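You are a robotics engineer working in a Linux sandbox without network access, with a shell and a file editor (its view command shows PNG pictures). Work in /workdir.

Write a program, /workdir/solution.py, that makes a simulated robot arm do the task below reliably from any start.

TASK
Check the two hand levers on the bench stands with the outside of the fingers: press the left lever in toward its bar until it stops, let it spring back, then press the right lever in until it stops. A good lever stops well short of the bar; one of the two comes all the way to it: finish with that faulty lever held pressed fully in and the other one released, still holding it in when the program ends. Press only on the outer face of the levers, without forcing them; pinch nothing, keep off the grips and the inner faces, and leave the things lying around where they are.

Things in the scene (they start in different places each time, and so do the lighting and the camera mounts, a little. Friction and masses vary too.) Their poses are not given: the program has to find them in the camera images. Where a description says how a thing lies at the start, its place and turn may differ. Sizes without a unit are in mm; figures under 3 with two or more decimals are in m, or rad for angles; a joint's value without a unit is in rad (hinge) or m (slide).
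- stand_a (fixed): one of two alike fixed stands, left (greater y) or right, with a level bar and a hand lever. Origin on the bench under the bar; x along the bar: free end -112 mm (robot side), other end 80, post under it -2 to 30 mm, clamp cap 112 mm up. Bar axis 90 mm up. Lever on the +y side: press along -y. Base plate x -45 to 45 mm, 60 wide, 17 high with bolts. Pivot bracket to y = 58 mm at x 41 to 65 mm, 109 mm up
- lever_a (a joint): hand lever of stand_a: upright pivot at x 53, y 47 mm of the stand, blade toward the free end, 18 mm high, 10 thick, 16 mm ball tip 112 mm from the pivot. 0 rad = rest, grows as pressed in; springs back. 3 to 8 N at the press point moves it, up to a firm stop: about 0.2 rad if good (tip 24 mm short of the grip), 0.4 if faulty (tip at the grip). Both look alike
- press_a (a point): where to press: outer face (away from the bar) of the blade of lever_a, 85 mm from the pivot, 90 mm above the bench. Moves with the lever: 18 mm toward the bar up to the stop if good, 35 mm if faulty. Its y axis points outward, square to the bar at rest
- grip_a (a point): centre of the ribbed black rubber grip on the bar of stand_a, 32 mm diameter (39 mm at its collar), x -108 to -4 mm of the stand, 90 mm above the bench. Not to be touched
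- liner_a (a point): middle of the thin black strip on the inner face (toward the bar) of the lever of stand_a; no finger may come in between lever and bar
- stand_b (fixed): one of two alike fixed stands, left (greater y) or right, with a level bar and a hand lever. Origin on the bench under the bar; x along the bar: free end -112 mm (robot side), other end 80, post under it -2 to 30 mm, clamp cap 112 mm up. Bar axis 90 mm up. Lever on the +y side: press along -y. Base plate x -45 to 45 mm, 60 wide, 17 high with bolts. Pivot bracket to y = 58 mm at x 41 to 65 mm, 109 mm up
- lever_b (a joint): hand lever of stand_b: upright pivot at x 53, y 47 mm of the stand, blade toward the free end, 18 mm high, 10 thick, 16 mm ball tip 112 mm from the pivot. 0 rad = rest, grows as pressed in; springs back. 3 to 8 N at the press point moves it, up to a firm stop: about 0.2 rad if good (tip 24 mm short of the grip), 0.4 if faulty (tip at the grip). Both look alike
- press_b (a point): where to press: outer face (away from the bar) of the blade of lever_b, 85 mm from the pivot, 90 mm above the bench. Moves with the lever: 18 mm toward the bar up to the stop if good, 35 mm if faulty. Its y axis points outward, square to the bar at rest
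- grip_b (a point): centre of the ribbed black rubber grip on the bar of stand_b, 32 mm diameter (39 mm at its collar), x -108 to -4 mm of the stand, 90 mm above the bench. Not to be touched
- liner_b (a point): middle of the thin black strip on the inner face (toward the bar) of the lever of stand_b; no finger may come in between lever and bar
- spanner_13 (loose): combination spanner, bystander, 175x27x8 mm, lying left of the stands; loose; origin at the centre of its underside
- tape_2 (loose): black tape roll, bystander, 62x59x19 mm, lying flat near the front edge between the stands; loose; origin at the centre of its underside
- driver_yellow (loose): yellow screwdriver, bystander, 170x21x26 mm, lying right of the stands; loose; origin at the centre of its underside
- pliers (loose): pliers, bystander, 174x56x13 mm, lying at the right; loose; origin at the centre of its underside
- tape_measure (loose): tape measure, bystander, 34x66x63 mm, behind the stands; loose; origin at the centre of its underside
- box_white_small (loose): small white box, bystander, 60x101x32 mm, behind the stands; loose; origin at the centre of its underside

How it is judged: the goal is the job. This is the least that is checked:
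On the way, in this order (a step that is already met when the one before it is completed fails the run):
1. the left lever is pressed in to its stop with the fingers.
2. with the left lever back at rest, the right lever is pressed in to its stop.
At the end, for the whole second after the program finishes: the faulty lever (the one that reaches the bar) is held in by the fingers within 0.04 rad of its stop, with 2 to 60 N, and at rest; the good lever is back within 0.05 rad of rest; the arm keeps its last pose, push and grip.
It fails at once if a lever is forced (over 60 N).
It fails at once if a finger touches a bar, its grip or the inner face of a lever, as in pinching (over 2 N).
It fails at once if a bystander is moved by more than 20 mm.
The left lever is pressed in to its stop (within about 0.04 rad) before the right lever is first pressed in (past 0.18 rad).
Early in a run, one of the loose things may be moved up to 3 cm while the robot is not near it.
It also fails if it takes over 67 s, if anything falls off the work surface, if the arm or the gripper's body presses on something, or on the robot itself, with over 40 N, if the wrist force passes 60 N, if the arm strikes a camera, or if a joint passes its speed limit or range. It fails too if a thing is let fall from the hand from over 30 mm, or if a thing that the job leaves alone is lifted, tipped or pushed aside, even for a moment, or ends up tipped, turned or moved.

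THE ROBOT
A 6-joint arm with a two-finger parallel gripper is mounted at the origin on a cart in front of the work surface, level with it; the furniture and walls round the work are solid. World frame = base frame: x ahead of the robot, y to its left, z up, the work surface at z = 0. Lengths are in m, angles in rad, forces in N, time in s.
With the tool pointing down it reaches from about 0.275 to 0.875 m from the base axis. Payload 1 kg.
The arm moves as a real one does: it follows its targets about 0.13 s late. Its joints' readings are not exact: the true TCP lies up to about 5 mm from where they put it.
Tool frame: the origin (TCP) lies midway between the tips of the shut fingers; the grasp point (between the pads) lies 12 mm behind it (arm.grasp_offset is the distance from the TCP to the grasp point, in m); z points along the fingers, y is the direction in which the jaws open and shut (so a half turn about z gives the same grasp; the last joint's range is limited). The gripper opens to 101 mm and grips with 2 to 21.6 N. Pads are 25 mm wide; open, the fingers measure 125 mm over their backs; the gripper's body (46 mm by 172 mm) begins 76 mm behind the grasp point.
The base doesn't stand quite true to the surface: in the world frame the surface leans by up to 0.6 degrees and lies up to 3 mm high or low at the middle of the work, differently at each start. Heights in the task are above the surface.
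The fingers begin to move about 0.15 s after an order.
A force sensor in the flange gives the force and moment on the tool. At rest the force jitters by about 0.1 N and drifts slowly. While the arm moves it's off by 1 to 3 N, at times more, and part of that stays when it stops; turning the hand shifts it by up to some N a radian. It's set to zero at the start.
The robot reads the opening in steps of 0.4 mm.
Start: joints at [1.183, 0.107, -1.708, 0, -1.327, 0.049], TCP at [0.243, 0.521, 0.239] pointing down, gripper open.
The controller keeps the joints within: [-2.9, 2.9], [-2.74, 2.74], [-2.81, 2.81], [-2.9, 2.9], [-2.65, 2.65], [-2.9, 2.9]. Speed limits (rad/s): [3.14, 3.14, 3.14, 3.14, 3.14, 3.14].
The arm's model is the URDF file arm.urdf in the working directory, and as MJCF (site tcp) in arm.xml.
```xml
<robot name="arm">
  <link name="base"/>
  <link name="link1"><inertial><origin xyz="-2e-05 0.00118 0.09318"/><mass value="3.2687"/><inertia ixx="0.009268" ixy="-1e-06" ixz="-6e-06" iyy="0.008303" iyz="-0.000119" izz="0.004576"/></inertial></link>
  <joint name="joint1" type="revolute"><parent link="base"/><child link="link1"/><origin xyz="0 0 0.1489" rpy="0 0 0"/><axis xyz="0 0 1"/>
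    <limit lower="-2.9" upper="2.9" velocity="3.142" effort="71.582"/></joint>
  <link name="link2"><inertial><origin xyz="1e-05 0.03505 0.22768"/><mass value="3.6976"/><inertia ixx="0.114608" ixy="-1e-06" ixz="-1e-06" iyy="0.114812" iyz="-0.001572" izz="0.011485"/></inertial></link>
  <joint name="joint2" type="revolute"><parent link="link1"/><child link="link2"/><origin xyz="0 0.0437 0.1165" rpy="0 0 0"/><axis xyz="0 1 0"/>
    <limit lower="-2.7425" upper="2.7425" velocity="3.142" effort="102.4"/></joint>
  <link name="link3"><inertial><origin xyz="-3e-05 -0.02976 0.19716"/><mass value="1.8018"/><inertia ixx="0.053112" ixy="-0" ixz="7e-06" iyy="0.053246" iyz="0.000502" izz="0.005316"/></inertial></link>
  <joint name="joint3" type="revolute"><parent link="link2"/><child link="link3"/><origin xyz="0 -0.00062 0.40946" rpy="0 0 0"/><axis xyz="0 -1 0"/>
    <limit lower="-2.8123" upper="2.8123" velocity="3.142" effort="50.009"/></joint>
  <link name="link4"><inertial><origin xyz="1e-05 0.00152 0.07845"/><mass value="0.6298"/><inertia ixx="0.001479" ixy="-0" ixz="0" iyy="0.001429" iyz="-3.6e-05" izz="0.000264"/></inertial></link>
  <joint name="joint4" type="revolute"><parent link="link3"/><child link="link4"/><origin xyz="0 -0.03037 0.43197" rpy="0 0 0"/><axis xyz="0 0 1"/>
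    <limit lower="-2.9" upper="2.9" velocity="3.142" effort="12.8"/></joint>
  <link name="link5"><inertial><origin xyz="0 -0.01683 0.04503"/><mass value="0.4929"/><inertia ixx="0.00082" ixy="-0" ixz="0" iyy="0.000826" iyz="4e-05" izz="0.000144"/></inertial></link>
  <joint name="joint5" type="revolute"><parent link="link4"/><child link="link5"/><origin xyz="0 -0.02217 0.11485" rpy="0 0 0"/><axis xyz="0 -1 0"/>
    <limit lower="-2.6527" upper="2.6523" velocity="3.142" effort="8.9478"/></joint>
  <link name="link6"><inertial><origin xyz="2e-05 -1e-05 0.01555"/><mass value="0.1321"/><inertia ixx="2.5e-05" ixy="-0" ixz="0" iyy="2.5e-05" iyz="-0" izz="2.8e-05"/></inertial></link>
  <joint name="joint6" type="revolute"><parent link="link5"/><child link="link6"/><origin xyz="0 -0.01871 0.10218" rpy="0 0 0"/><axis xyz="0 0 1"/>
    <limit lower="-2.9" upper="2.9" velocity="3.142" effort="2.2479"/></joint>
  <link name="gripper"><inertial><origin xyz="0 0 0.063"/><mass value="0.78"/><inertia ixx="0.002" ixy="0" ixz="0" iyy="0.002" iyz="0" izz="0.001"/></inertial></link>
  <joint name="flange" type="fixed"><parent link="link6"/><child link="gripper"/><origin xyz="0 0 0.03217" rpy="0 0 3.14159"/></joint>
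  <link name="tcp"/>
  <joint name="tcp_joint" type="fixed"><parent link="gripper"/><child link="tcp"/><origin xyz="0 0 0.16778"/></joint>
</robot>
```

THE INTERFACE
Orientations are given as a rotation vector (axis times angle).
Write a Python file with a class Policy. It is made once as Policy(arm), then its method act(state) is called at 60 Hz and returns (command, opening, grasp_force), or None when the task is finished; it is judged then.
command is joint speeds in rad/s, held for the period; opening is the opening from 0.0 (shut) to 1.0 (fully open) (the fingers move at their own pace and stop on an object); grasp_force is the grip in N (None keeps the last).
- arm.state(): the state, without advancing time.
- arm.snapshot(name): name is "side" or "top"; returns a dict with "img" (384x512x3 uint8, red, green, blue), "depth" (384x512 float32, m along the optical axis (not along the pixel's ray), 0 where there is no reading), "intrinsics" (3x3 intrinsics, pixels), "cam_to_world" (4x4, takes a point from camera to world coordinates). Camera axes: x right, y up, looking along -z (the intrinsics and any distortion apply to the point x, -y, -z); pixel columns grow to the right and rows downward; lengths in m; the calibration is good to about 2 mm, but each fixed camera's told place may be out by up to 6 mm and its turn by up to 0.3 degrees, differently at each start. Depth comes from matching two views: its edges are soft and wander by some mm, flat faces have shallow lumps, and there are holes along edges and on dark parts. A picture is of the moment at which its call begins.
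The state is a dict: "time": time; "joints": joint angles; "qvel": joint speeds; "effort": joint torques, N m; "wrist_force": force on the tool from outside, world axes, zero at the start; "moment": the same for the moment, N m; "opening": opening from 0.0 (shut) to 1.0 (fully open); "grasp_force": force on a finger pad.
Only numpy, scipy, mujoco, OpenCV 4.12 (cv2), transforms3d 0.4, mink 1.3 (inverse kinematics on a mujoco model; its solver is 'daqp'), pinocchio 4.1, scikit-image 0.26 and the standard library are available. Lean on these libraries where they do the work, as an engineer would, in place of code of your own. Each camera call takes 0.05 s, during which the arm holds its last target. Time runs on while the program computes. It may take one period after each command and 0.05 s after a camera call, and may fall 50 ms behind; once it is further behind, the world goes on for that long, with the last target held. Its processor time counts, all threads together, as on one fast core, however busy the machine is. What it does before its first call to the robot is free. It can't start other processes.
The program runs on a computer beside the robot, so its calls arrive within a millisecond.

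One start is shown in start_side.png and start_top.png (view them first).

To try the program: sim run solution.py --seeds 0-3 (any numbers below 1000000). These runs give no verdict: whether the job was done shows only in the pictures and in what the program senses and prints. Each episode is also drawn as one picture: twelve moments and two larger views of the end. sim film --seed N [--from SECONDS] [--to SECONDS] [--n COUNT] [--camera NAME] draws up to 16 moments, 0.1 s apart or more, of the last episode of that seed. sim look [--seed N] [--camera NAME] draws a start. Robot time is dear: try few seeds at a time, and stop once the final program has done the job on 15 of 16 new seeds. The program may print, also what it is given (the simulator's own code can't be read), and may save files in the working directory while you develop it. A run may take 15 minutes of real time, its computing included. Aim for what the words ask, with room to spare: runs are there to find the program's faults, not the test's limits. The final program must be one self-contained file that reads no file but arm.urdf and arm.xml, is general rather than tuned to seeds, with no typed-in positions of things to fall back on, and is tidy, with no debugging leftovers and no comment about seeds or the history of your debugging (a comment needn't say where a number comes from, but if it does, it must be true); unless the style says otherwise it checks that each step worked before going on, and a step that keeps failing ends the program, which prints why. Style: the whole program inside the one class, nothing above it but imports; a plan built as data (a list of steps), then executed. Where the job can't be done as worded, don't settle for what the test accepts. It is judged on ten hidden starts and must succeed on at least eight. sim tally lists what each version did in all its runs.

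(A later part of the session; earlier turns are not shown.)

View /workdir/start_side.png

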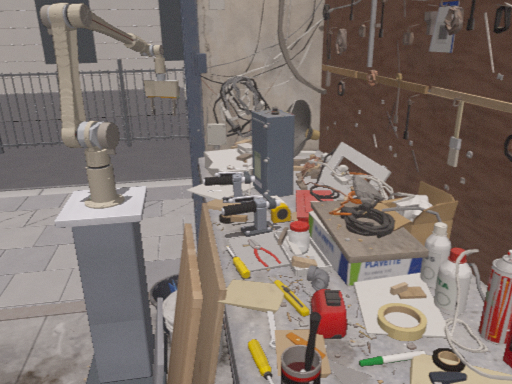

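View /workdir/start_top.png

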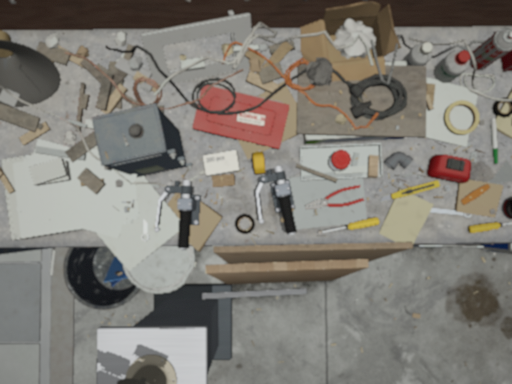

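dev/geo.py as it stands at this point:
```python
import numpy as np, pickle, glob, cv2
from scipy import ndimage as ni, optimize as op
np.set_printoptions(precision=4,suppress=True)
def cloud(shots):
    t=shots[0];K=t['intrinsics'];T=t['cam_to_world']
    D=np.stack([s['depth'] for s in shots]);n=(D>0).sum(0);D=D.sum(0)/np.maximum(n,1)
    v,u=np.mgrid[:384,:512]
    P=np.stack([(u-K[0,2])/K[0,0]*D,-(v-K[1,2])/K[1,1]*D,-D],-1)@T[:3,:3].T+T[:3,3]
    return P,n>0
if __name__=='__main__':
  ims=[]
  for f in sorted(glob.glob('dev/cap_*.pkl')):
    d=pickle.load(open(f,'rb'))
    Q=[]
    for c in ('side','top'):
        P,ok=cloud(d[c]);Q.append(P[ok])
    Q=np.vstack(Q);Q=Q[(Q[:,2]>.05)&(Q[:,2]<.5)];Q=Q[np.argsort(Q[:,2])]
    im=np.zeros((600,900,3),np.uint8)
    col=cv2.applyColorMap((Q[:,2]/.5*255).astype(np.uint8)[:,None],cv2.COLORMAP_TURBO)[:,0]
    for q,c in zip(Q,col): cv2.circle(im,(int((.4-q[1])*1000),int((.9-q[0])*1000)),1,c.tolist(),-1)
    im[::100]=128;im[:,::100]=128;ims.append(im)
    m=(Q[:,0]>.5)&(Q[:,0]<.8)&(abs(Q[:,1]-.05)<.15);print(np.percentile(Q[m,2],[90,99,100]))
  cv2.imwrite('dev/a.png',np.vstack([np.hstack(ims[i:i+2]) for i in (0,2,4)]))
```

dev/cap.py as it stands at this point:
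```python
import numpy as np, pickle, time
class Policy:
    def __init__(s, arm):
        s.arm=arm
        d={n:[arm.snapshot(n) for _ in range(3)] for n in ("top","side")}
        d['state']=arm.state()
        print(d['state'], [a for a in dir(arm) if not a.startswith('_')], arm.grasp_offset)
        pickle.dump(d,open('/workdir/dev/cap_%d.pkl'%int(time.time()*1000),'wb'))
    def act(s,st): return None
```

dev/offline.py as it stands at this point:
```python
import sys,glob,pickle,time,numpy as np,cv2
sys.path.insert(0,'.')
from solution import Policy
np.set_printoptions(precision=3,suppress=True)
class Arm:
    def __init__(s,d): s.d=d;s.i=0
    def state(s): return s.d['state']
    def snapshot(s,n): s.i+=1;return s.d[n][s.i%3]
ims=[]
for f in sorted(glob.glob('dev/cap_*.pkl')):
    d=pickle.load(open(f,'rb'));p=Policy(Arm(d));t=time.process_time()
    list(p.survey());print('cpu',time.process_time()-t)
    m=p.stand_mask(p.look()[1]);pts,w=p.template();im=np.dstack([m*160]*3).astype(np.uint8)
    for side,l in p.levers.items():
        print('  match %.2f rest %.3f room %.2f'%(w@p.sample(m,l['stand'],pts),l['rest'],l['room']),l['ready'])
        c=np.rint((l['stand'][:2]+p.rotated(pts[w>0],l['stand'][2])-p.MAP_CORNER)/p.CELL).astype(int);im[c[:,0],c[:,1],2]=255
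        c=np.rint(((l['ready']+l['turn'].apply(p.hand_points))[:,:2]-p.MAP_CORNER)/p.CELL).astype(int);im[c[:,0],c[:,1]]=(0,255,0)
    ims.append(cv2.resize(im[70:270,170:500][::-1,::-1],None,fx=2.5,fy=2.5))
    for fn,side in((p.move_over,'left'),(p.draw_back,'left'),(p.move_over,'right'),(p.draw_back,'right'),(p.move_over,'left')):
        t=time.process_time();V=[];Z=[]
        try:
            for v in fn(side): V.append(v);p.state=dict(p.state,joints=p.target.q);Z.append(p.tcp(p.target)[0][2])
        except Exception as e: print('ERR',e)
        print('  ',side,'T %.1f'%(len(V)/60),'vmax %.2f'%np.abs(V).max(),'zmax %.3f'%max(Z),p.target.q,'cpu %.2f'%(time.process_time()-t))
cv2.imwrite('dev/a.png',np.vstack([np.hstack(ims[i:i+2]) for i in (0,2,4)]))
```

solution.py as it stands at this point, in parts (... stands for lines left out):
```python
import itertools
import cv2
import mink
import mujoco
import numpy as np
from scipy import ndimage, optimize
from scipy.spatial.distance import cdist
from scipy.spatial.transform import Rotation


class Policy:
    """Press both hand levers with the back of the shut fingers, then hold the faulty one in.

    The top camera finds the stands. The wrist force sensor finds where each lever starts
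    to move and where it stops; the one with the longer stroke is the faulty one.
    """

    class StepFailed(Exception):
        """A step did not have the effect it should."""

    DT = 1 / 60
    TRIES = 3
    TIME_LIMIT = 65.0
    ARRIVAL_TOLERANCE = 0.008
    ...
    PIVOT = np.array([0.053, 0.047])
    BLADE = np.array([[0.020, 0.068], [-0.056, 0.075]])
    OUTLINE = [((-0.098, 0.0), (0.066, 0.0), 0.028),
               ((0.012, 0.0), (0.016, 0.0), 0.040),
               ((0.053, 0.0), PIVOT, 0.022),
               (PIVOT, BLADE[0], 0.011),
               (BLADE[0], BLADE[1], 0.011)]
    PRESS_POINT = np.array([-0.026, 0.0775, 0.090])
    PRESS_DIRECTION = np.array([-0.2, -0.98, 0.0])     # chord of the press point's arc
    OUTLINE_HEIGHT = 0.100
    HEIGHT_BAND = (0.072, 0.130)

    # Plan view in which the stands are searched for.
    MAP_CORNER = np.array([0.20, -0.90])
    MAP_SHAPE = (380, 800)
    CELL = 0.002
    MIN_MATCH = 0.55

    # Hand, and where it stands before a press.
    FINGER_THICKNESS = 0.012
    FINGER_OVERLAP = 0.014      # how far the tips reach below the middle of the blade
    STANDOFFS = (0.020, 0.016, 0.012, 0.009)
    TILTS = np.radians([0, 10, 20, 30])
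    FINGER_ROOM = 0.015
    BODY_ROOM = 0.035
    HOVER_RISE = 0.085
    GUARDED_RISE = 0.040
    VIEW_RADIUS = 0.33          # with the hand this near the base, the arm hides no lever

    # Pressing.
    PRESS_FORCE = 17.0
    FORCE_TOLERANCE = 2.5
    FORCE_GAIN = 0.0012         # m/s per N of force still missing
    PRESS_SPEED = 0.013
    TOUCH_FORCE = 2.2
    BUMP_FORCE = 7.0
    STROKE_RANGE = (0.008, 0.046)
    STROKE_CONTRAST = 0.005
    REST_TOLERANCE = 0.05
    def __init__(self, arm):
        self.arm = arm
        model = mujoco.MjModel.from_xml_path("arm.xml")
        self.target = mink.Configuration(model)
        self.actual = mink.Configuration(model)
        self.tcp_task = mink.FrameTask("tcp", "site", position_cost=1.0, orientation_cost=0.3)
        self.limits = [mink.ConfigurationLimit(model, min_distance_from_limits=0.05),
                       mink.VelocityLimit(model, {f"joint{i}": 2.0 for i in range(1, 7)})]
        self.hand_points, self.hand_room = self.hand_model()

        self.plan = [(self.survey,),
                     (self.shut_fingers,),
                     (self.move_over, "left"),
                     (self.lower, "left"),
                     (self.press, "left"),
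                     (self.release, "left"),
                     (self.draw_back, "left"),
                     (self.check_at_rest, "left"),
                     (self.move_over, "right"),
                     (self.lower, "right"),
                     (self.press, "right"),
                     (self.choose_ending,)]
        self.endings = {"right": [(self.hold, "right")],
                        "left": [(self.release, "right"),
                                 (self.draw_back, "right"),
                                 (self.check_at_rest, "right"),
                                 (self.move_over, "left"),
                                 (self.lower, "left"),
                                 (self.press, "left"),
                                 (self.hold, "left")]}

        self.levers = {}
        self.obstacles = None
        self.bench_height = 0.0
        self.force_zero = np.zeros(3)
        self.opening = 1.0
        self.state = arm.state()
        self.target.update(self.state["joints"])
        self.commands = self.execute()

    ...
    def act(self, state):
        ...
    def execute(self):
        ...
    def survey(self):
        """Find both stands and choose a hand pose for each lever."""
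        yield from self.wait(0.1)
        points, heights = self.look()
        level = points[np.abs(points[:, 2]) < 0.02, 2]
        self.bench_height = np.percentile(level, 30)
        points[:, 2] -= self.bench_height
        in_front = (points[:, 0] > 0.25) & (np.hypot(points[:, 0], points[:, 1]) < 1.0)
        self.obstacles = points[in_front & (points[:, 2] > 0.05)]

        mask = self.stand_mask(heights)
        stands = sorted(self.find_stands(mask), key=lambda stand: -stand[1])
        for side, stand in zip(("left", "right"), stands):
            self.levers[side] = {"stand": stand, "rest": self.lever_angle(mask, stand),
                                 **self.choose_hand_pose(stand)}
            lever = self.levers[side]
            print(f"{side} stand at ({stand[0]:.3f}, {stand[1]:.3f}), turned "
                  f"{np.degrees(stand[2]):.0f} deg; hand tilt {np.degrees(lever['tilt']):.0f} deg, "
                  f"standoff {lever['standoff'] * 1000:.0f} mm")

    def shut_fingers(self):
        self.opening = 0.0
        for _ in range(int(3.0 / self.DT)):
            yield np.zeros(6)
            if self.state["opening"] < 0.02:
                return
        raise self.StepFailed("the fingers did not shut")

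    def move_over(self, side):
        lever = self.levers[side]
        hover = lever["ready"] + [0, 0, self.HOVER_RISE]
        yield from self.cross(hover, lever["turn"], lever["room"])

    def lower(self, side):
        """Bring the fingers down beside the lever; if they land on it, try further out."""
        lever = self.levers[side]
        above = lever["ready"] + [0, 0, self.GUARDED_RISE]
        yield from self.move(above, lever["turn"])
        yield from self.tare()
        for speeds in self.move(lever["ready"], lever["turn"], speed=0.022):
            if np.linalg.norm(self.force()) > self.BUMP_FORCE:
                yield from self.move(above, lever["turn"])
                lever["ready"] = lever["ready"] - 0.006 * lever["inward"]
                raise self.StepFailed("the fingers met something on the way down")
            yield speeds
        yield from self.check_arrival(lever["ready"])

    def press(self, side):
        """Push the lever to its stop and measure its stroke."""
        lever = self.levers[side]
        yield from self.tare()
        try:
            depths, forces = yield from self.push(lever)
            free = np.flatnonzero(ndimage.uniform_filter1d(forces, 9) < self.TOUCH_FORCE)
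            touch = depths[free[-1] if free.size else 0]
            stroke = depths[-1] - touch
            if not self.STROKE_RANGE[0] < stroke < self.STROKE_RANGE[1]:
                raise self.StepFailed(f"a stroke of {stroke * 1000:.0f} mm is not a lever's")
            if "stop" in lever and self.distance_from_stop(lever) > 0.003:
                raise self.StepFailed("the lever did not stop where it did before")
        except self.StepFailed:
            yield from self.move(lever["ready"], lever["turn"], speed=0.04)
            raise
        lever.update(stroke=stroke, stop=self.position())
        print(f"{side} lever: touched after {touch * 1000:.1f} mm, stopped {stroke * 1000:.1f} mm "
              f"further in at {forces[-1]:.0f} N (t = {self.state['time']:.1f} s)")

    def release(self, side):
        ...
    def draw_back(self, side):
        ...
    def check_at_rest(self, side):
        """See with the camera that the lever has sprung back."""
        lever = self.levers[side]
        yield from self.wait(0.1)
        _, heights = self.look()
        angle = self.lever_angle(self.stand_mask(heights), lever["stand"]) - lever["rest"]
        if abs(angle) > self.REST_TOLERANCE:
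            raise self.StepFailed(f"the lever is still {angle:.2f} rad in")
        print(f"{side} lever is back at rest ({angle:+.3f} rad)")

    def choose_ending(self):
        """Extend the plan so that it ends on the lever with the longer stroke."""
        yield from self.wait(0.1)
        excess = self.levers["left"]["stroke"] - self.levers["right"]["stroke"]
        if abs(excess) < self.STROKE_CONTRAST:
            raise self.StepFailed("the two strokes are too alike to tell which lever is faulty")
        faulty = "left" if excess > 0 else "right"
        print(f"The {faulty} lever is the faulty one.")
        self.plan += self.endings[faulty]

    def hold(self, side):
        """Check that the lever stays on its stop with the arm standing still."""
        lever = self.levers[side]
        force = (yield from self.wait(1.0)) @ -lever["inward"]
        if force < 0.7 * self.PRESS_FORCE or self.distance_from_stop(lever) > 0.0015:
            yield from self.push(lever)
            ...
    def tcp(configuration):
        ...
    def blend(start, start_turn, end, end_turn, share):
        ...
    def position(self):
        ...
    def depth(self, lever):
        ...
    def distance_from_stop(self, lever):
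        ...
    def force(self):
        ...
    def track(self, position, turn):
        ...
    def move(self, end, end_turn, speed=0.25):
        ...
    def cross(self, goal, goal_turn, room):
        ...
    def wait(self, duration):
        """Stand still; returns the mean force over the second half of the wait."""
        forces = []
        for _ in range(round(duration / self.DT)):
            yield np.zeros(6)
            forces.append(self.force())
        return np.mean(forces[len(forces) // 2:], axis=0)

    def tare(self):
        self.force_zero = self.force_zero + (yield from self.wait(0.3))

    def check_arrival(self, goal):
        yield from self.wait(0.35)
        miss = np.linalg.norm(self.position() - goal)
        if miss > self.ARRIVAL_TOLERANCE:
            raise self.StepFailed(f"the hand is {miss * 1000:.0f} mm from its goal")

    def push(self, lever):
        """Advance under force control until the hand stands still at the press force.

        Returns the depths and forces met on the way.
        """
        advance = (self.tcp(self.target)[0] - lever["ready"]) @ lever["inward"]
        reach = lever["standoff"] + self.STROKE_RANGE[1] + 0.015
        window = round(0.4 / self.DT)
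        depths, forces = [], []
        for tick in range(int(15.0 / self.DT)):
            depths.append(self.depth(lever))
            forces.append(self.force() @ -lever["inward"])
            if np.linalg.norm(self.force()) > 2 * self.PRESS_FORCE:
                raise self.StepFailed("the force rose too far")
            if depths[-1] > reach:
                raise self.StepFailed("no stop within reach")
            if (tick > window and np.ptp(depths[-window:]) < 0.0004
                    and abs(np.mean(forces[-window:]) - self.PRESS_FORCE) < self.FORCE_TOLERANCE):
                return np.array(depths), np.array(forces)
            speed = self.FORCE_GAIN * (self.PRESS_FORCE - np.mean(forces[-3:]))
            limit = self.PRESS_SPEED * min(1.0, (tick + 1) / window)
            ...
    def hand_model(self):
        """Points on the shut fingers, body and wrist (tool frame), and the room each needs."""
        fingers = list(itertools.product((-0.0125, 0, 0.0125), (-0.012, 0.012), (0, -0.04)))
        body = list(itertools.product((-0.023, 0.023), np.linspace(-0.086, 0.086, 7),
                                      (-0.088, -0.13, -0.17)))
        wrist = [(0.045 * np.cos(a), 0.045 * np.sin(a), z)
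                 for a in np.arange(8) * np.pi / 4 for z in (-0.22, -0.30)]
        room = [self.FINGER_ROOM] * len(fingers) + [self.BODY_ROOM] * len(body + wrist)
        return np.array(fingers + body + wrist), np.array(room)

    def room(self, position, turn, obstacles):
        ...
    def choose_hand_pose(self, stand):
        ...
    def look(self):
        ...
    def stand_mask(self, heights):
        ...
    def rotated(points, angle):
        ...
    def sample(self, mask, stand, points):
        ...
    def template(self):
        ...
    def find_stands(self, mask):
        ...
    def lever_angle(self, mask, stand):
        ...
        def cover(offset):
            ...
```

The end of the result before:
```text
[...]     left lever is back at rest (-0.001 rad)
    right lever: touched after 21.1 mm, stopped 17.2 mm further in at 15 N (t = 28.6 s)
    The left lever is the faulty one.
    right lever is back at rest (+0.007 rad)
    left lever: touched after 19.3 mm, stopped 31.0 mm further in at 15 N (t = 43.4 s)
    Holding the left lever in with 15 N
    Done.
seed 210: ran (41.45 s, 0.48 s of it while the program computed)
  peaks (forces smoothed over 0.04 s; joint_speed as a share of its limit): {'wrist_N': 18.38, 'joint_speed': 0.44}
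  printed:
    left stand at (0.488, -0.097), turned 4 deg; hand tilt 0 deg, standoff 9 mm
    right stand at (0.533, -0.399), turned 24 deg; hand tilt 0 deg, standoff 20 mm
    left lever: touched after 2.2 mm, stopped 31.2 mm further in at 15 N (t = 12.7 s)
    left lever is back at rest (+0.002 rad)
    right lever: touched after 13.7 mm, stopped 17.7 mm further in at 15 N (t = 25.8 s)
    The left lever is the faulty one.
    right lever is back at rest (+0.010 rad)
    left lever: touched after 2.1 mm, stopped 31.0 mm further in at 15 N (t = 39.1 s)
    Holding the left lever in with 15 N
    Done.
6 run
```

```bash
cd /workdir; sed -i 's/^        print.*//' dev/cap.py; for s in 208 210 100; do sed "s#'/workdir/dev/cap_%d.pkl'%int(time.time()\*1000)#'/workdir/dev/cap_s$s.pkl'#" dev/cap.py > dev/cap1.py; sim run dev/cap1.py --seeds $s | head -1; done
cat > dev/tight.py <<'E'
import sys,pickle,numpy as np,cv2
sys.path.insert(0,'.');sys.path.insert(0,'dev')
from solution import Policy
from geo import cloud
rows=[]
for n in (208,210,100):
    d=pickle.load(open(f'dev/cap_s{n}.pkl','rb'))
    P,ok=cloud(d['top']);im=cv2.applyColorMap(np.clip((P[...,2]+.01)/.14*255,0,255).astype(np.uint8),cv2.COLORMAP_TURBO); im[~ok]=0
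    c=lambda a:cv2.resize(a[140:270,90:320],None,fx=3,fy=3,interpolation=cv2.INTER_NEAREST)
    rows.append(np.hstack([c(d['top'][0]['img'][...,::-1]),c(im),cv2.resize(d['side'][0]['img'][140:218,180:280,::-1],None,fx=5,fy=5,interpolation=cv2.INTER_CUBIC)]))
cv2.imwrite('dev/a.png',np.vstack(rows))
E
python3 dev/tight.py
```

View /workdir/dev/a.png

```text
seed 208: ran (1.6 s)
seed 210: ran (1.6 s)
seed 100: ran (1.6 s)
```

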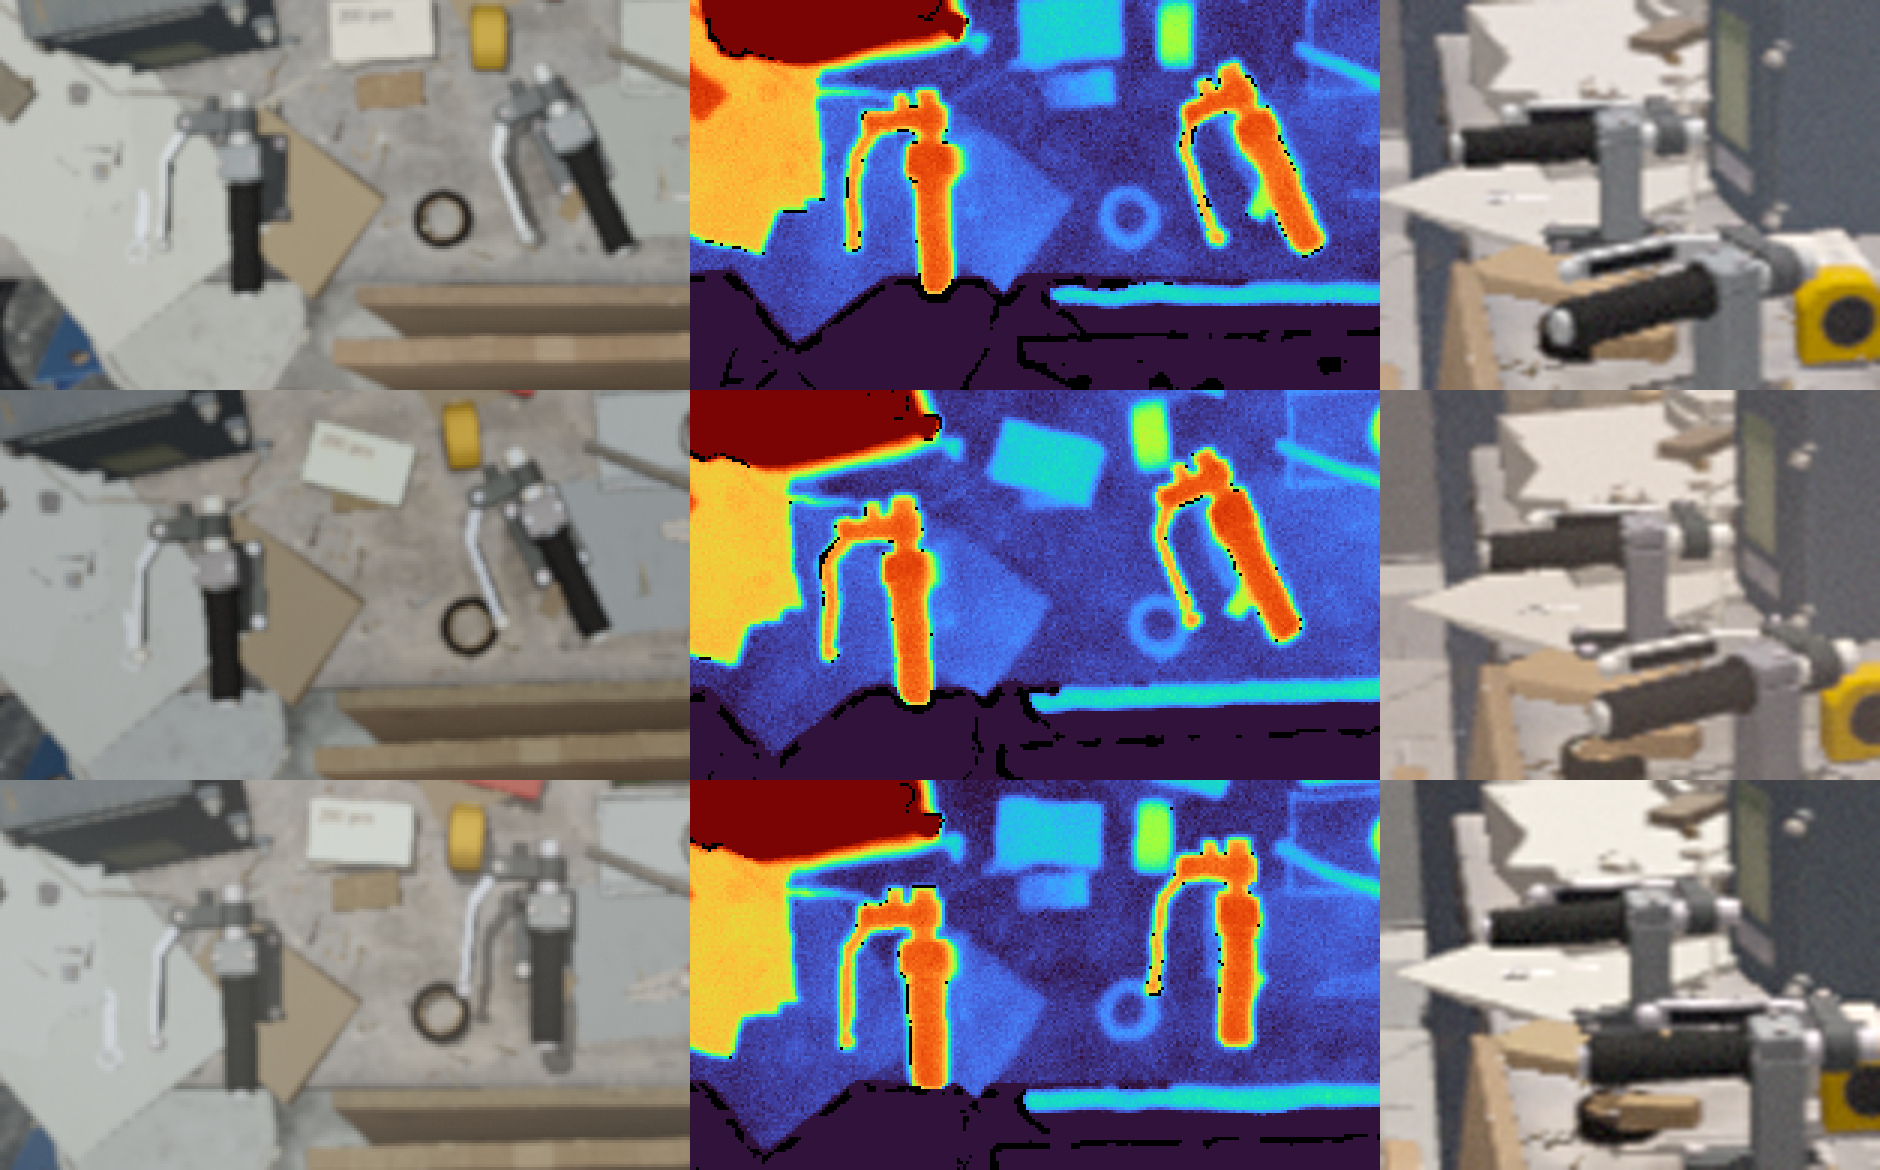

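```bash
cd /workdir; sed 's/^class Policy:/class Base:/' solution.py > dev/eye.py; cat >> dev/eye.py <<'E'


import pickle
class Policy(Base):
    def __init__(s,arm):
        super().__init__(arm); s.plan=[(s.survey,),(s.shut_fingers,),(s.show,)]
    def choose_hand_pose(s,stand): return dict(tilt=0,standoff=0)
    def show(s):
        st=s.levers['left']['stand'];h=Rotation.from_euler('z',st[2])
        turn=h*Rotation.from_euler('xy',[np.pi,-np.radians(30)])
        p=np.r_[st[:2],0]+h.apply([-.026,.10,.17])
        yield from s.cross(p,turn,1.0)
        s.position();pos,R=s.tcp(s.actual)
        pickle.dump(dict(top=[s.arm.snapshot('top') for _ in range(3)],side=[s.arm.snapshot('side') for _ in range(3)],pos=pos,R=R.as_matrix(),bench=s.bench_height,stand=st,obst=s.obstacles),open('/workdir/dev/eye_%.0f_%.0f.pkl'%tuple(st[:2]*1000),'wb'))
        print(st,s.target.q)
E
for s in 210 103 208 203 200; do sim run dev/eye.py --seeds $s | grep -vE 'drawn|stand at|run$'; done
cat > dev/eyev.py <<'E'
import sys,glob,pickle,numpy as np,cv2
sys.path.insert(0,'dev')
from geo import cloud
rows=[]
for f in sorted(glob.glob('dev/eye_*.pkl')):
    d=pickle.load(open(f,'rb'));P,ok=cloud(d['top']);q=(P[ok]-d['pos']+[0,0,-d['bench']])@d['R']
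    q=q[(abs(q[:,0])<.06)&(abs(q[:,1])<.12)&(q[:,2]<.02)&(q[:,2]>-.22)]
    ims=[]
    for a,b,c in((1,2,0),(0,2,1)):
        im=np.zeros((480,480 if a else 300,3),np.uint8);im[::40]=70;im[:,im.shape[1]//2%40::40]=70;im[:,im.shape[1]//2]=200
        for p in q: cv2.circle(im,(int(im.shape[1]/2+p[a]*2000),int(440+p[b]*2000)),1,cv2.applyColorMap(np.uint8([[np.clip(128+p[c]*(2500 if a else 1200),0,255)]]),cv2.COLORMAP_TURBO)[0,0].tolist(),-1)
        ims.append(im)
    cv2.putText(ims[0],f,(5,470),0,.6,(255,255,255))
    rows.append(np.hstack(ims))
rows.append(cv2.resize(d['top'][0]['img'][150:270,70:265,::-1],(780,480)))
cv2.imwrite('dev/a.png',np.vstack([np.hstack(rows[i:i+2]) for i in(0,2,4)]))
E
python3 dev/eyev.py
```

View /workdir/dev/a.png

```text
seed 210: ran (6.67 s, 0.16 s of it while the program computed)
  peaks (forces smoothed over 0.04 s; joint_speed as a share of its limit): {'wrist_N': 1.15, 'joint_speed': 0.35}
  printed:
    [ 0.48777352 -0.09675756  0.0699536 ] [ 0.06187957 -0.54395004 -2.45768359  0.00623486 -0.70428404 -0.01174117]
    Done.
seed 103: ran (7.17 s, 0.17 s of it while the program computed)
  peaks (forces smoothed over 0.04 s; joint_speed as a share of its limit): {'wrist_N': 1.13, 'joint_speed': 0.39}
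  printed:
    [ 0.52215802 -0.20822978  0.02311671] [-0.24100257 -0.35387717 -2.31882099  0.20938104 -0.67896183 -0.39394233]
    Done.
seed 208: ran (6.16 s, 0.17 s of it while the program computed)
  peaks (forces smoothed over 0.04 s; joint_speed as a share of its limit): {'wrist_N': 1.19, 'joint_speed': 0.34}
  printed:
    [ 0.49204788 -0.08544223  0.07190672] [ 0.09681408 -0.52945534 -2.45024552 -0.02171804 -0.69721604  0.03601108]
    Done.
seed 203: ran (6.92 s, 0.17 s of it while the program computed)
  peaks (forces smoothed over 0.04 s; joint_speed as a share of its limit): {'wrist_N': 1.12, 'joint_speed': 0.3}
  printed:
    [ 0.48117909 -0.14051091 -0.41093919] [ 0.13022101 -0.35795634 -2.36651395 -0.40386673 -0.71474009  0.79211821]
    Done.
seed 200: ran (7.07 s, 0.2 s of it while the program computed)
  peaks (forces smoothed over 0.04 s; joint_speed as a share of its limit): {'wrist_N': 1.14, 'joint_speed': 0.43}
  printed:
    [ 0.45454522 -0.19851668  0.02723195] [-0.26677967 -0.58361913 -2.46534941  0.21051853 -0.76619227 -0.40921681]
    Done.
```

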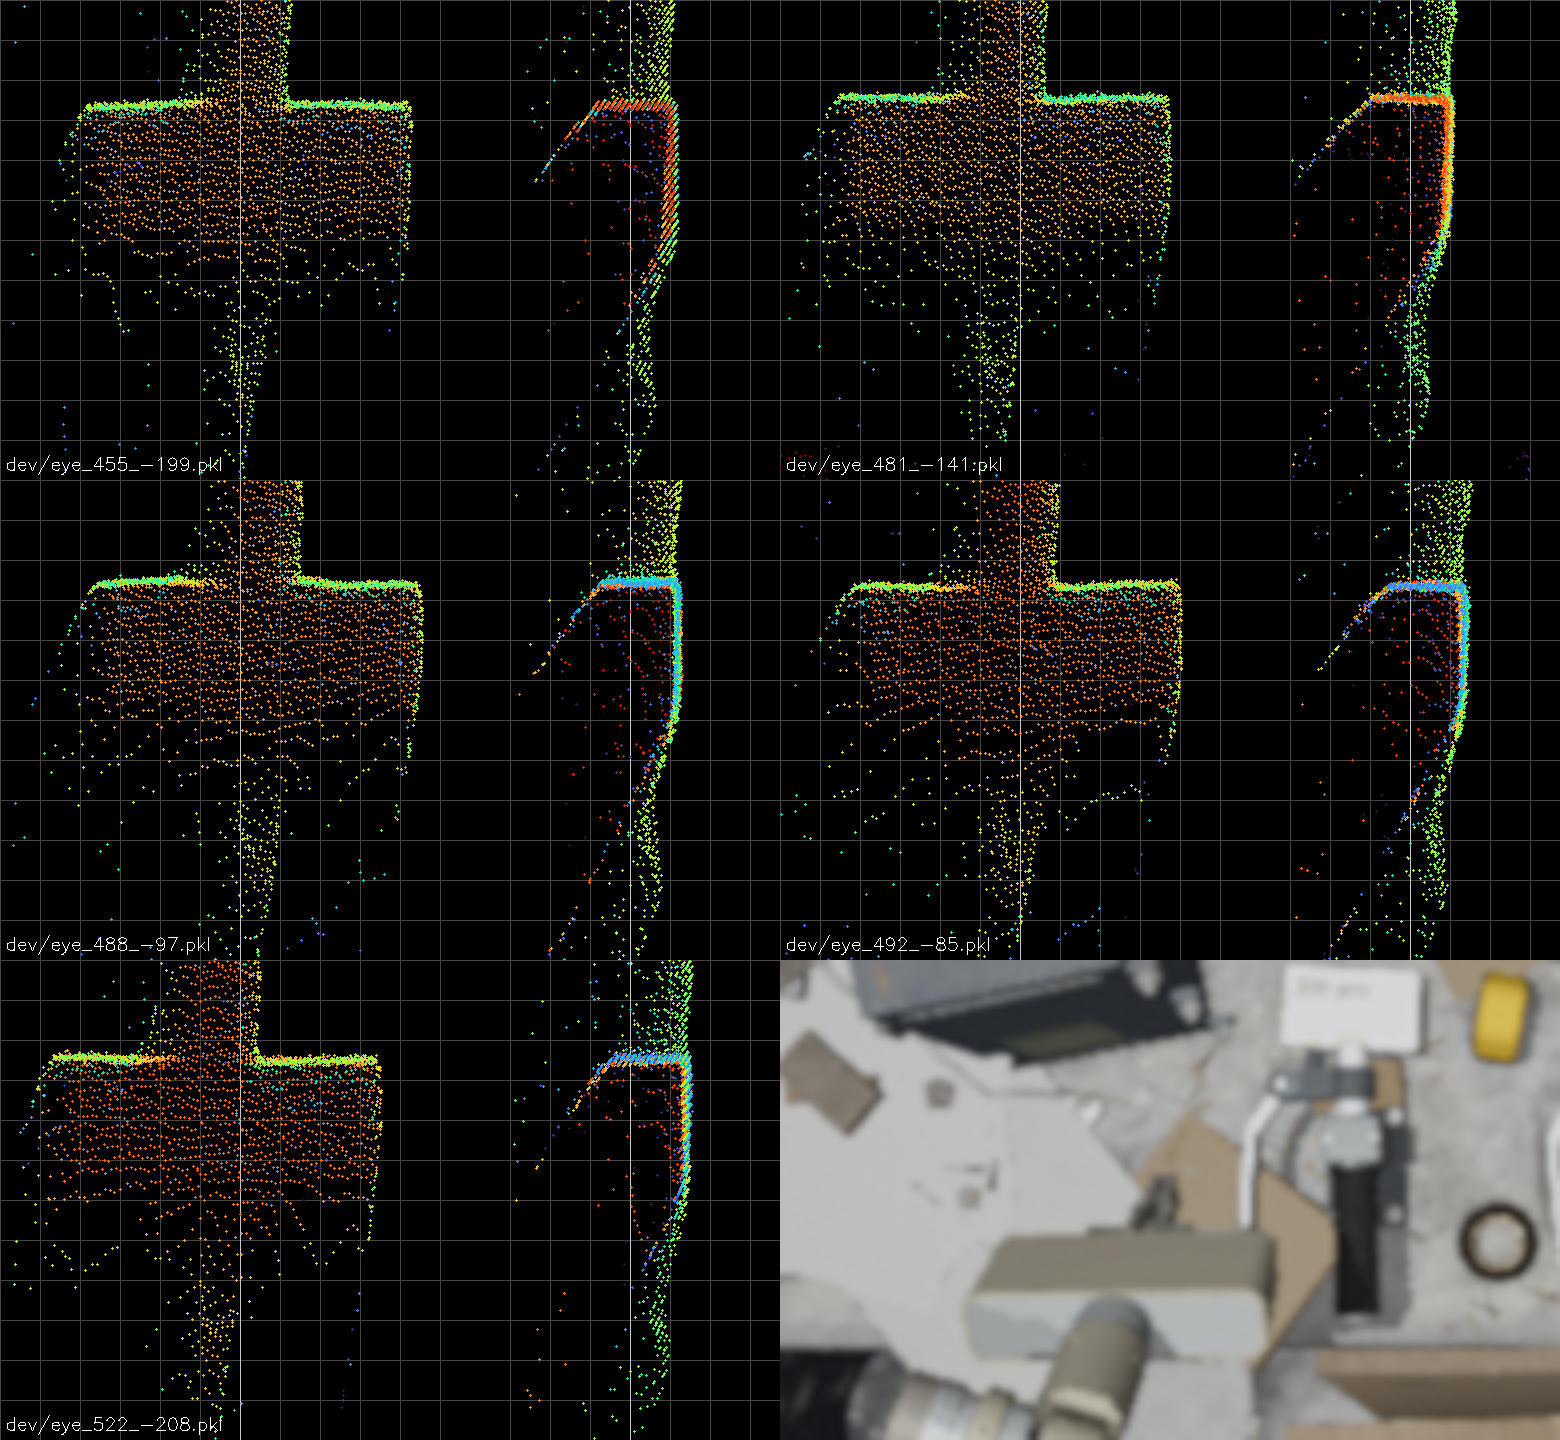

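```bash
cd /workdir; python3 - <<'E'
s=open('solution.py').read()
def r(a,b,n=1):
    global s
    assert s.count(a)==n,a
    s=s.replace(a,b)
def between(a,b,new):
    global s
    i=s.index(a);j=s.index(b);s=s[:i]+new+s[j:]
r("""    The top camera finds the stands. The wrist force sensor finds where each lever starts
    to move and where it stops; the one with the longer stroke is the faulty one.
""","""    The top camera finds the stands, and a look at the hand ties the camera to the arm.
    The wrist force sensor finds where each lever starts to move and where it stops; the
    one with the longer stroke is the faulty one.
""")
between("    # Hand, and where","    HOVER_RISE","""    # Hand, and where it stands before a press. Choices are listed best first.
    BODY_FRONT = 0.023
    BODY_TOP = -0.168
    FINGER_THICKNESS = 0.008    # near the tip
    FINGER_OVERLAP = 0.014      # how far the tips reach below the middle of the blade
    STANDOFFS = (0.014, 0.011, 0.008, 0.006, 0.004)
    TILTS = np.radians([0, 10, 20, 30])
    SHIFTS = (0.0, 0.008, 0.016)    # from the press point toward the lever's tip
    FINGER_ROOM = 0.012
    BODY_ROOM = 0.030
""")
r("""hides no lever
""","""hides no lever
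    SHOW_RADIUS = 0.45          # where the hand is shown to the camera
    SHOW_HEIGHT = 0.18
""")
r("    PRESS_DIRECTION =","    PRESS_RADIUS = 0.085\n    PRESS_DIRECTION =")
r("""                     (self.shut_fingers,),
""","""                     (self.shut_fingers,),
                     (self.show_hand,),
                     (self.calibrate,),
                     (self.choose_hand_pose, "left"),
                     (self.choose_hand_pose, "right"),
""")
r("""        self.bench_height = 0.0
""","""        self.bench_height = 0.0
        self.camera_error = np.zeros(3)
""")
r("Find both stands and choose a hand pose for each lever.","Find both stands and all that the hand must keep clear of.")
between("""            self.levers[side] = {"stand\"""","    def shut_fingers","""            self.levers[side] = {"stand": stand, "rest": self.lever_angle(mask, stand)}
            print(f"{side} stand at ({stand[0]:.3f}, {stand[1]:.3f}), "
                  f"turned {np.degrees(stand[2]):.0f} deg")

""")
between("    def choose_hand_pose","    # ------------------------------------------------------------------- vision","")
r("    def move_over(self, side):",'''    def show_hand(self):
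        """Hold the hand in front of the left lever, leaning back so that its body is seen."""
        stand = self.levers["left"]["stand"]
        lever = stand[:2] + self.rotated(self.PRESS_POINT[:2], stand[2])
        goal = np.r_[self.SHOW_RADIUS * lever / np.linalg.norm(lever), self.SHOW_HEIGHT]
        yield from self.cross(goal, Rotation.from_euler("xy", [np.pi, -self.TILTS[-1]]), 1.0)

    def calibrate(self):
        """Compare where the camera sees the gripper's body with where the joints put it."""
        yield from self.wait(0.1)
        points, _ = self.look()
        self.actual.update(self.state["joints"])
        position, turn = self.tcp(self.actual)
        x, y, z = turn.inv().apply(points - position - [0, 0, self.bench_height]).T
        top = ((np.abs(z - self.BODY_TOP) < 0.015) & (np.abs(x) < 0.05)
               & (np.abs(y) > 0.045) & (np.abs(y) < 0.11))
        front = ((np.abs(z - self.BODY_TOP - 0.035) < 0.018) & (np.abs(y) < 0.06)
                 & (np.abs(x - self.BODY_FRONT) < 0.025))
        if top.sum() < 100 or front.sum() < 100:
            raise self.StepFailed("the gripper's body cannot be seen")
        top_z = np.median(z[top])
        ends = np.percentile(y[top & (np.abs(z - top_z) < 0.004)], [4, 96])
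        error = turn.apply([np.median(x[front]) - self.BODY_FRONT, ends.mean(),
                            top_z - self.BODY_TOP]) * [1, 1, 0]
        if not 0.14 < np.ptp(ends) < 0.18 or np.linalg.norm(error) > 0.025:
            raise self.StepFailed("what is seen does not fit the gripper's body")
        self.camera_error = error
        self.obstacles = self.obstacles - error
        print(f"camera is off by ({error[0] * 1000:.1f}, {error[1] * 1000:.1f}) mm")

    def choose_hand_pose(self, side):
        """Pick the place beside the lever and the backward tilt that leave the hand most room."""
        yield np.zeros(6)
        lever = self.levers[side]
        origin = np.r_[lever["stand"][:2], 0] - self.camera_error
        heading = Rotation.from_euler("z", lever["stand"][2])
        inward = heading.apply(self.PRESS_DIRECTION)
        x, y, z = heading.inv().apply(self.obstacles - origin).T
        own = ((np.abs(x) < 0.125) & (y > -0.035) & (y < self.PRESS_POINT[1] + 0.012)
               & (z < self.HEIGHT_BAND[1]))
        others = self.obstacles[~own]

        best = {"merit": 0.0}
        for shift, standoff, tilt in itertools.product(self.SHIFTS, self.STANDOFFS, self.TILTS):
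            ceiling = standoff / self.STANDOFFS[0]
            if ceiling <= best["merit"]:
                continue
            turn = heading * Rotation.from_euler("xy", [np.pi, -tilt])
            touch = origin + heading.apply(self.PRESS_POINT + [-shift, self.FINGER_THICKNESS, 0])
            ready = touch - standoff * inward + turn.apply([0, 0, self.FINGER_OVERLAP])
            room = min(self.room(ready + depth * inward, turn, others)
                       for depth in np.linspace(0, standoff + 0.035, 3))
            merit = min(room, ceiling) - 15 * shift
            if merit > best["merit"]:
                best = {"merit": merit, "room": room, "ready": ready, "turn": turn,
                        "shift": shift, "standoff": standoff, "tilt": tilt}
        if best.get("room", 0.0) < 0.2:
            raise self.StepFailed("no room for the hand beside the lever")
        lever.update(best, inward=inward)
        print(f"{side} lever: standoff {best['standoff'] * 1000:.0f} mm, shift "
              f"{best['shift'] * 1000:.0f} mm, tilt {np.degrees(best['tilt']):.0f} deg, "
              f"room {best['room']:.0%}")

    def move_over(self, side):''')
between("    def lower(self","    def press(self",'''    def lower(self, side):
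        """Bring the fingers down beside the lever; if they meet anything, shy away from it."""
        lever = self.levers[side]
        above = lever["ready"] + [0, 0, self.GUARDED_RISE]
        yield from self.move(above, lever["turn"])
        yield from self.tare()
        for speeds in self.move(lever["ready"], lever["turn"], speed=0.022):
            if np.linalg.norm(self.force()) > self.BUMP_FORCE:
                on_lever = self.position()[2] > self.PRESS_POINT[2]
                lever["ready"] = lever["ready"] + (-0.005 if on_lever else 0.003) * lever["inward"]
                raise self.StepFailed("the fingers met something on the way down")
            yield speeds
        yield from self.check_arrival(lever["ready"])
        sideways = (yield from self.wait(0.1)) @ lever["inward"]
        if abs(sideways) > self.TOUCH_FORCE:
            lever["ready"] = lever["ready"] + 0.003 * np.sign(sideways) * lever["inward"]
            raise self.StepFailed("the fingers lean on something")

''')
r("""its stroke.\"\"\"""","""its stroke, as at the press point.\"\"\"""")
r("            stroke = depths[-1] - touch\n","            stroke = (depths[-1] - touch) / (1 + lever[\"shift\"] / self.PRESS_RADIUS)\n")
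r("""        fingers = list(itertools.product((-0.0125, 0, 0.0125), (-0.012, 0.012), (0, -0.04)))
""","""        fingers = [(x, side * y, z) for x in np.linspace(-0.0125, 0.0125, 5) for side in (-1, 1)
                   for y, z in ((self.FINGER_THICKNESS, 0), (0.012, -0.04))]
""")
r("product((-0.023, 0.023), np.linspace(-0.086, 0.086, 7),\n                                      (-0.088, -0.13, -0.17)))",
  "product((-self.BODY_FRONT, self.BODY_FRONT),\n                                      np.linspace(-0.086, 0.086, 7),\n                                      (-0.088, -0.13, self.BODY_TOP)))")
open('solution.py','w').write(s)
E
awk 'length>100' solution.py
cat > dev/offline.py <<'E'
import sys,glob,pickle,time,numpy as np,cv2
sys.path.insert(0,'.')
from solution import Policy
from scipy.spatial.transform import Rotation
np.set_printoptions(precision=3,suppress=True)
class Arm:
    def __init__(s,d): s.d=d;s.i=0
    def state(s): return s.d['state']
    def snapshot(s,n): s.i+=1;return s.d[n][s.i%3]
for f in sorted(glob.glob('dev/cap_*.pkl')):
    print(f);d=pickle.load(open(f,'rb'));p=Policy(Arm(d));list(p.survey());t=time.process_time()
    list(p.choose_hand_pose('left'));list(p.choose_hand_pose('right'));print('  cpu %.2f'%(time.process_time()-t),end=' ')
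    for g in (p.show_hand(),p.move_over('left'),p.draw_back('left'),p.move_over('right')):
        V=[];Q=[]
        for v in g: V.append(v);p.state=dict(p.state,joints=p.target.q);Q.append(p.target.q)
        print('| T %.1f v %.2f q3 %.2f'%(len(V)/60,np.abs(V).max(),np.min(Q,0)[2]),end=' ')
    print()
st=d['state']
for f in sorted(glob.glob('dev/eye_*.pkl')):
    d=pickle.load(open(f,'rb'));d['state']=st;p=Policy(Arm(d));p.bench_height=d['bench'];p.obstacles=d['obst']
    p.tcp=lambda c:(d['pos'],Rotation.from_matrix(d['R']));print(f,end=' ');list(p.calibrate());print('   along tool y %.1f'%(p.camera_error@d['R'][:,1]*1000))
E
python3 dev/offline.py
```

```text
dev/cap_1799213372197.pkl
left stand at (0.520, -0.126), turned -0 deg
right stand at (0.513, -0.358), turned 12 deg
left lever: standoff 14 mm, shift 0 mm, tilt 0 deg, room 100%
right lever: standoff 14 mm, shift 0 mm, tilt 0 deg, room 100%
  cpu 0.03 | T 3.4 v 1.18 q3 -2.45 | T 1.4 v 1.33 q3 -2.45 | T 1.4 v 0.90 q3 -2.37 | T 1.7 v 1.05 q3 -2.37 
dev/cap_1799213372204.pkl
left stand at (0.566, -0.214), turned -7 deg
right stand at (0.498, -0.379), turned 30 deg
left lever: standoff 14 mm, shift 0 mm, tilt 20 deg, room 100%
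right lever: standoff 14 mm, shift 0 mm, tilt 0 deg, room 100%
  cpu 0.05 | T 3.6 v 1.35 q3 -2.43 | T 1.6 v 1.01 q3 -2.43 | T 1.6 v 0.75 q3 -2.36 | T 1.7 v 1.65 q3 -2.36 
dev/cap_1799213372467.pkl
left stand at (0.604, -0.220), turned 9 deg
right stand at (0.496, -0.429), turned 20 deg
left lever: standoff 14 mm, shift 0 mm, tilt 10 deg, room 100%
right lever: standoff 14 mm, shift 0 mm, tilt 0 deg, room 100%
  cpu 0.03 | T 3.6 v 1.36 q3 -2.43 | T 1.6 v 1.26 q3 -2.43 | T 1.6 v 0.86 q3 -2.36 | T 1.7 v 0.97 q3 -2.36 
dev/cap_1799213374295.pkl
left stand at (0.498, -0.131), turned -15 deg
right stand at (0.516, -0.397), turned 4 deg
left lever: standoff 14 mm, shift 0 mm, tilt 0 deg, room 100%
right lever: standoff 14 mm, shift 0 mm, tilt 0 deg, room 100%
  cpu 0.02 | T 3.4 v 1.18 q3 -2.45 | T 1.6 v 1.20 q3 -2.45 | T 1.4 v 0.90 q3 -2.37 | T 1.8 v 1.20 q3 -2.37 
dev/cap_1799213379193.pkl
left stand at (0.547, -0.208), turned 6 deg
right stand at (0.494, -0.431), turned -32 deg
left lever: standoff 14 mm, shift 0 mm, tilt 0 deg, room 100%
right lever: standoff 14 mm, shift 0 mm, tilt 0 deg, room 100%
  cpu 0.02 | T 3.6 v 1.36 q3 -2.43 | T 1.5 v 1.41 q3 -2.43 | T 1.4 v 0.95 q3 -2.37 | T 1.8 v 1.02 q3 -2.37 
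dev/cap_1799213379242.pkl
left stand at (0.513, -0.126), turned -18 deg
right stand at (0.488, -0.480), turned -6 deg
left lever: standoff 14 mm, shift 0 mm, tilt 10 deg, room 100%
right lever: standoff 14 mm, shift 0 mm, tilt 0 deg, room 100%
  cpu 0.04 | T 3.4 v 1.16 q3 -2.45 | T 1.4 v 1.34 q3 -2.45 | T 1.4 v 0.73 q3 -2.36 | T 2.0 v 1.10 q3 -2.36 
dev/cap_s100.pkl
left stand at (0.494, -0.113), turned 3 deg
right stand at (0.538, -0.396), turned -0 deg
left lever: standoff 14 mm, shift 0 mm, tilt 0 deg, room 100%
right lever: standoff 14 mm, shift 0 mm, tilt 0 deg, room 100%
  cpu 0.03 | T 3.3 v 1.17 q3 -2.45 | T 1.5 v 1.17 q3 -2.45 | T 1.3 v 0.83 q3 -2.37 | T 1.8 v 0.94 q3 -2.37 
dev/cap_s208.pkl
left stand at (0.492, -0.085), turned 4 deg
right stand at (0.525, -0.392), turned 25 deg
left lever: standoff 14 mm, shift 16 mm, tilt 0 deg, room 100%
right lever: standoff 14 mm, shift 0 mm, tilt 0 deg, room 100%
  cpu 0.34 | T 3.2 v 1.10 q3 -2.46 | T 1.5 v 1.19 q3 -2.46 | T 1.2 v 0.77 q3 -2.37 | T 1.8 v 1.40 q3 -2.37 
dev/cap_s210.pkl
left stand at (0.488, -0.097), turned 4 deg
right stand at (0.533, -0.399), turned 24 deg
left lever: standoff 14 mm, shift 8 mm, tilt 0 deg, room 100%
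right lever: standoff 14 mm, shift 0 mm, tilt 0 deg, room 100%
  cpu 0.26 | T 3.3 v 1.12 q3 -2.46 | T 1.5 v 1.19 q3 -2.46 | T 1.2 v 0.79 q3 -2.37 | T 1.8 v 1.33 q3 -2.37 
dev/eye_455_-199.pkl camera is off by (-0.2, -4.0) mm
   along tool y 4.0
dev/eye_481_-141.pkl camera is off by (-0.6, 9.9) mm
   along tool y -8.9
dev/eye_488_-97.pkl camera is off by (1.6, -8.2) mm
   along tool y 8.3
dev/eye_492_-85.pkl camera is off by (3.8, 2.5) mm
   along tool y -2.3
dev/eye_522_-208.pkl camera is off by (3.2, 12.3) mm
   along tool y -12.2
```

```bash
cd /workdir; python3 - <<'E'
s=open('solution.py').read()
a="""                raise self.StepFailed("the fingers met something on the way down")"""
s=s.replace(a,"""                yield from self.move(above, lever["turn"])\n"""+a)
open('solution.py','w').write(s)
E
sim run solution.py --seeds 208 ; sim run solution.py --seeds 210
sed 's/^class Policy:/class Base:/' solution.py > dev/inject.py; cat >> dev/inject.py <<'E'


class Policy(Base):
    def choose_hand_pose(s,side):
        yield from super().choose_hand_pose(side)
        if side=='left': l=s.levers[side]; l['ready']=l['ready']+.020*l['inward']
E
sim run dev/inject.py --seeds 3
```

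```text
seed 208: ran (30.42 s, 0.51 s of it while the program computed)
  peaks (forces smoothed over 0.04 s; joint_speed as a share of its limit): {'wrist_N': 18.76, 'joint_speed': 0.43}
  printed:
    left stand at (0.492, -0.085), turned 4 deg
    right stand at (0.525, -0.392), turned 25 deg
    camera is off by (2.8, 2.5) mm
    left lever: standoff 14 mm, shift 16 mm, tilt 0 deg, room 100%
    right lever: standoff 14 mm, shift 0 mm, tilt 0 deg, room 100%
    left lever: touched after 10.2 mm, stopped 18.0 mm further in at 15 N (t = 13.9 s)
    left lever is back at rest (+0.010 rad)
    right lever: touched after 11.9 mm, stopped 31.5 mm further in at 15 N (t = 28.0 s)
    The right lever is the faulty one.
    Holding the right lever in with 15 N
    Done.
seed 208 drawn, picture: /workdir/pics/film_40_208.png
1 run
seed 210: ran (45.49 s, 0.46 s of it while the program computed)
  peaks (forces smoothed over 0.04 s; joint_speed as a share of its limit): {'wrist_N': 18.44, 'joint_speed': 0.45}
  printed:
    left stand at (0.488, -0.097), turned 4 deg
    right stand at (0.533, -0.399), turned 24 deg
    camera is off by (1.5, -8.6) mm
    left lever: standoff 14 mm, shift 8 mm, tilt 0 deg, room 100%
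    right lever: standoff 14 mm, shift 0 mm, tilt 0 deg, room 100%
    left lever: touched after 11.0 mm, stopped 31.6 mm further in at 15 N (t = 15.4 s)
    left lever is back at rest (+0.004 rad)
    right lever: touched after 12.4 mm, stopped 17.5 mm further in at 15 N (t = 28.9 s)
    The left lever is the faulty one.
    right lever is back at rest (+0.009 rad)
    left lever: touched after 11.1 mm, stopped 31.7 mm further in at 15 N (t = 43.2 s)
    Holding the left lever in with 16 N
    Done.
seed 210 drawn, picture: /workdir/pics/film_41_210.png
1 run
seed 3: ran (49.56 s, 0.29 s of it while the program computed)
  peaks (forces smoothed over 0.04 s; joint_speed as a share of its limit): {'wrist_N': 18.73, 'joint_speed': 0.43}
  printed:
    left stand at (0.603, -0.220), turned 9 deg
    right stand at (0.495, -0.429), turned 20 deg
    camera is off by (3.4, -4.4) mm
    left lever: standoff 14 mm, shift 0 mm, tilt 10 deg, room 100%
    right lever: standoff 14 mm, shift 0 mm, tilt 0 deg, room 100%
    lower left: the fingers met something on the way down
    lower left: the fingers lean on something
    left lever: touched after 2.4 mm, stopped 31.8 mm further in at 15 N (t = 19.8 s)
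    left lever is back at rest (+0.009 rad)
    right lever: touched after 13.5 mm, stopped 17.6 mm further in at 15 N (t = 33.4 s)
    The left lever is the faulty one.
    right lever is back at rest (+0.005 rad)
    left lever: touched after 2.4 mm, stopped 32.2 mm further in at 15 N (t = 47.3 s)
    Holding the left lever in with 15 N
    Done.
seed 3 drawn, picture: /workdir/pics/film_42_3.png
1 run
```

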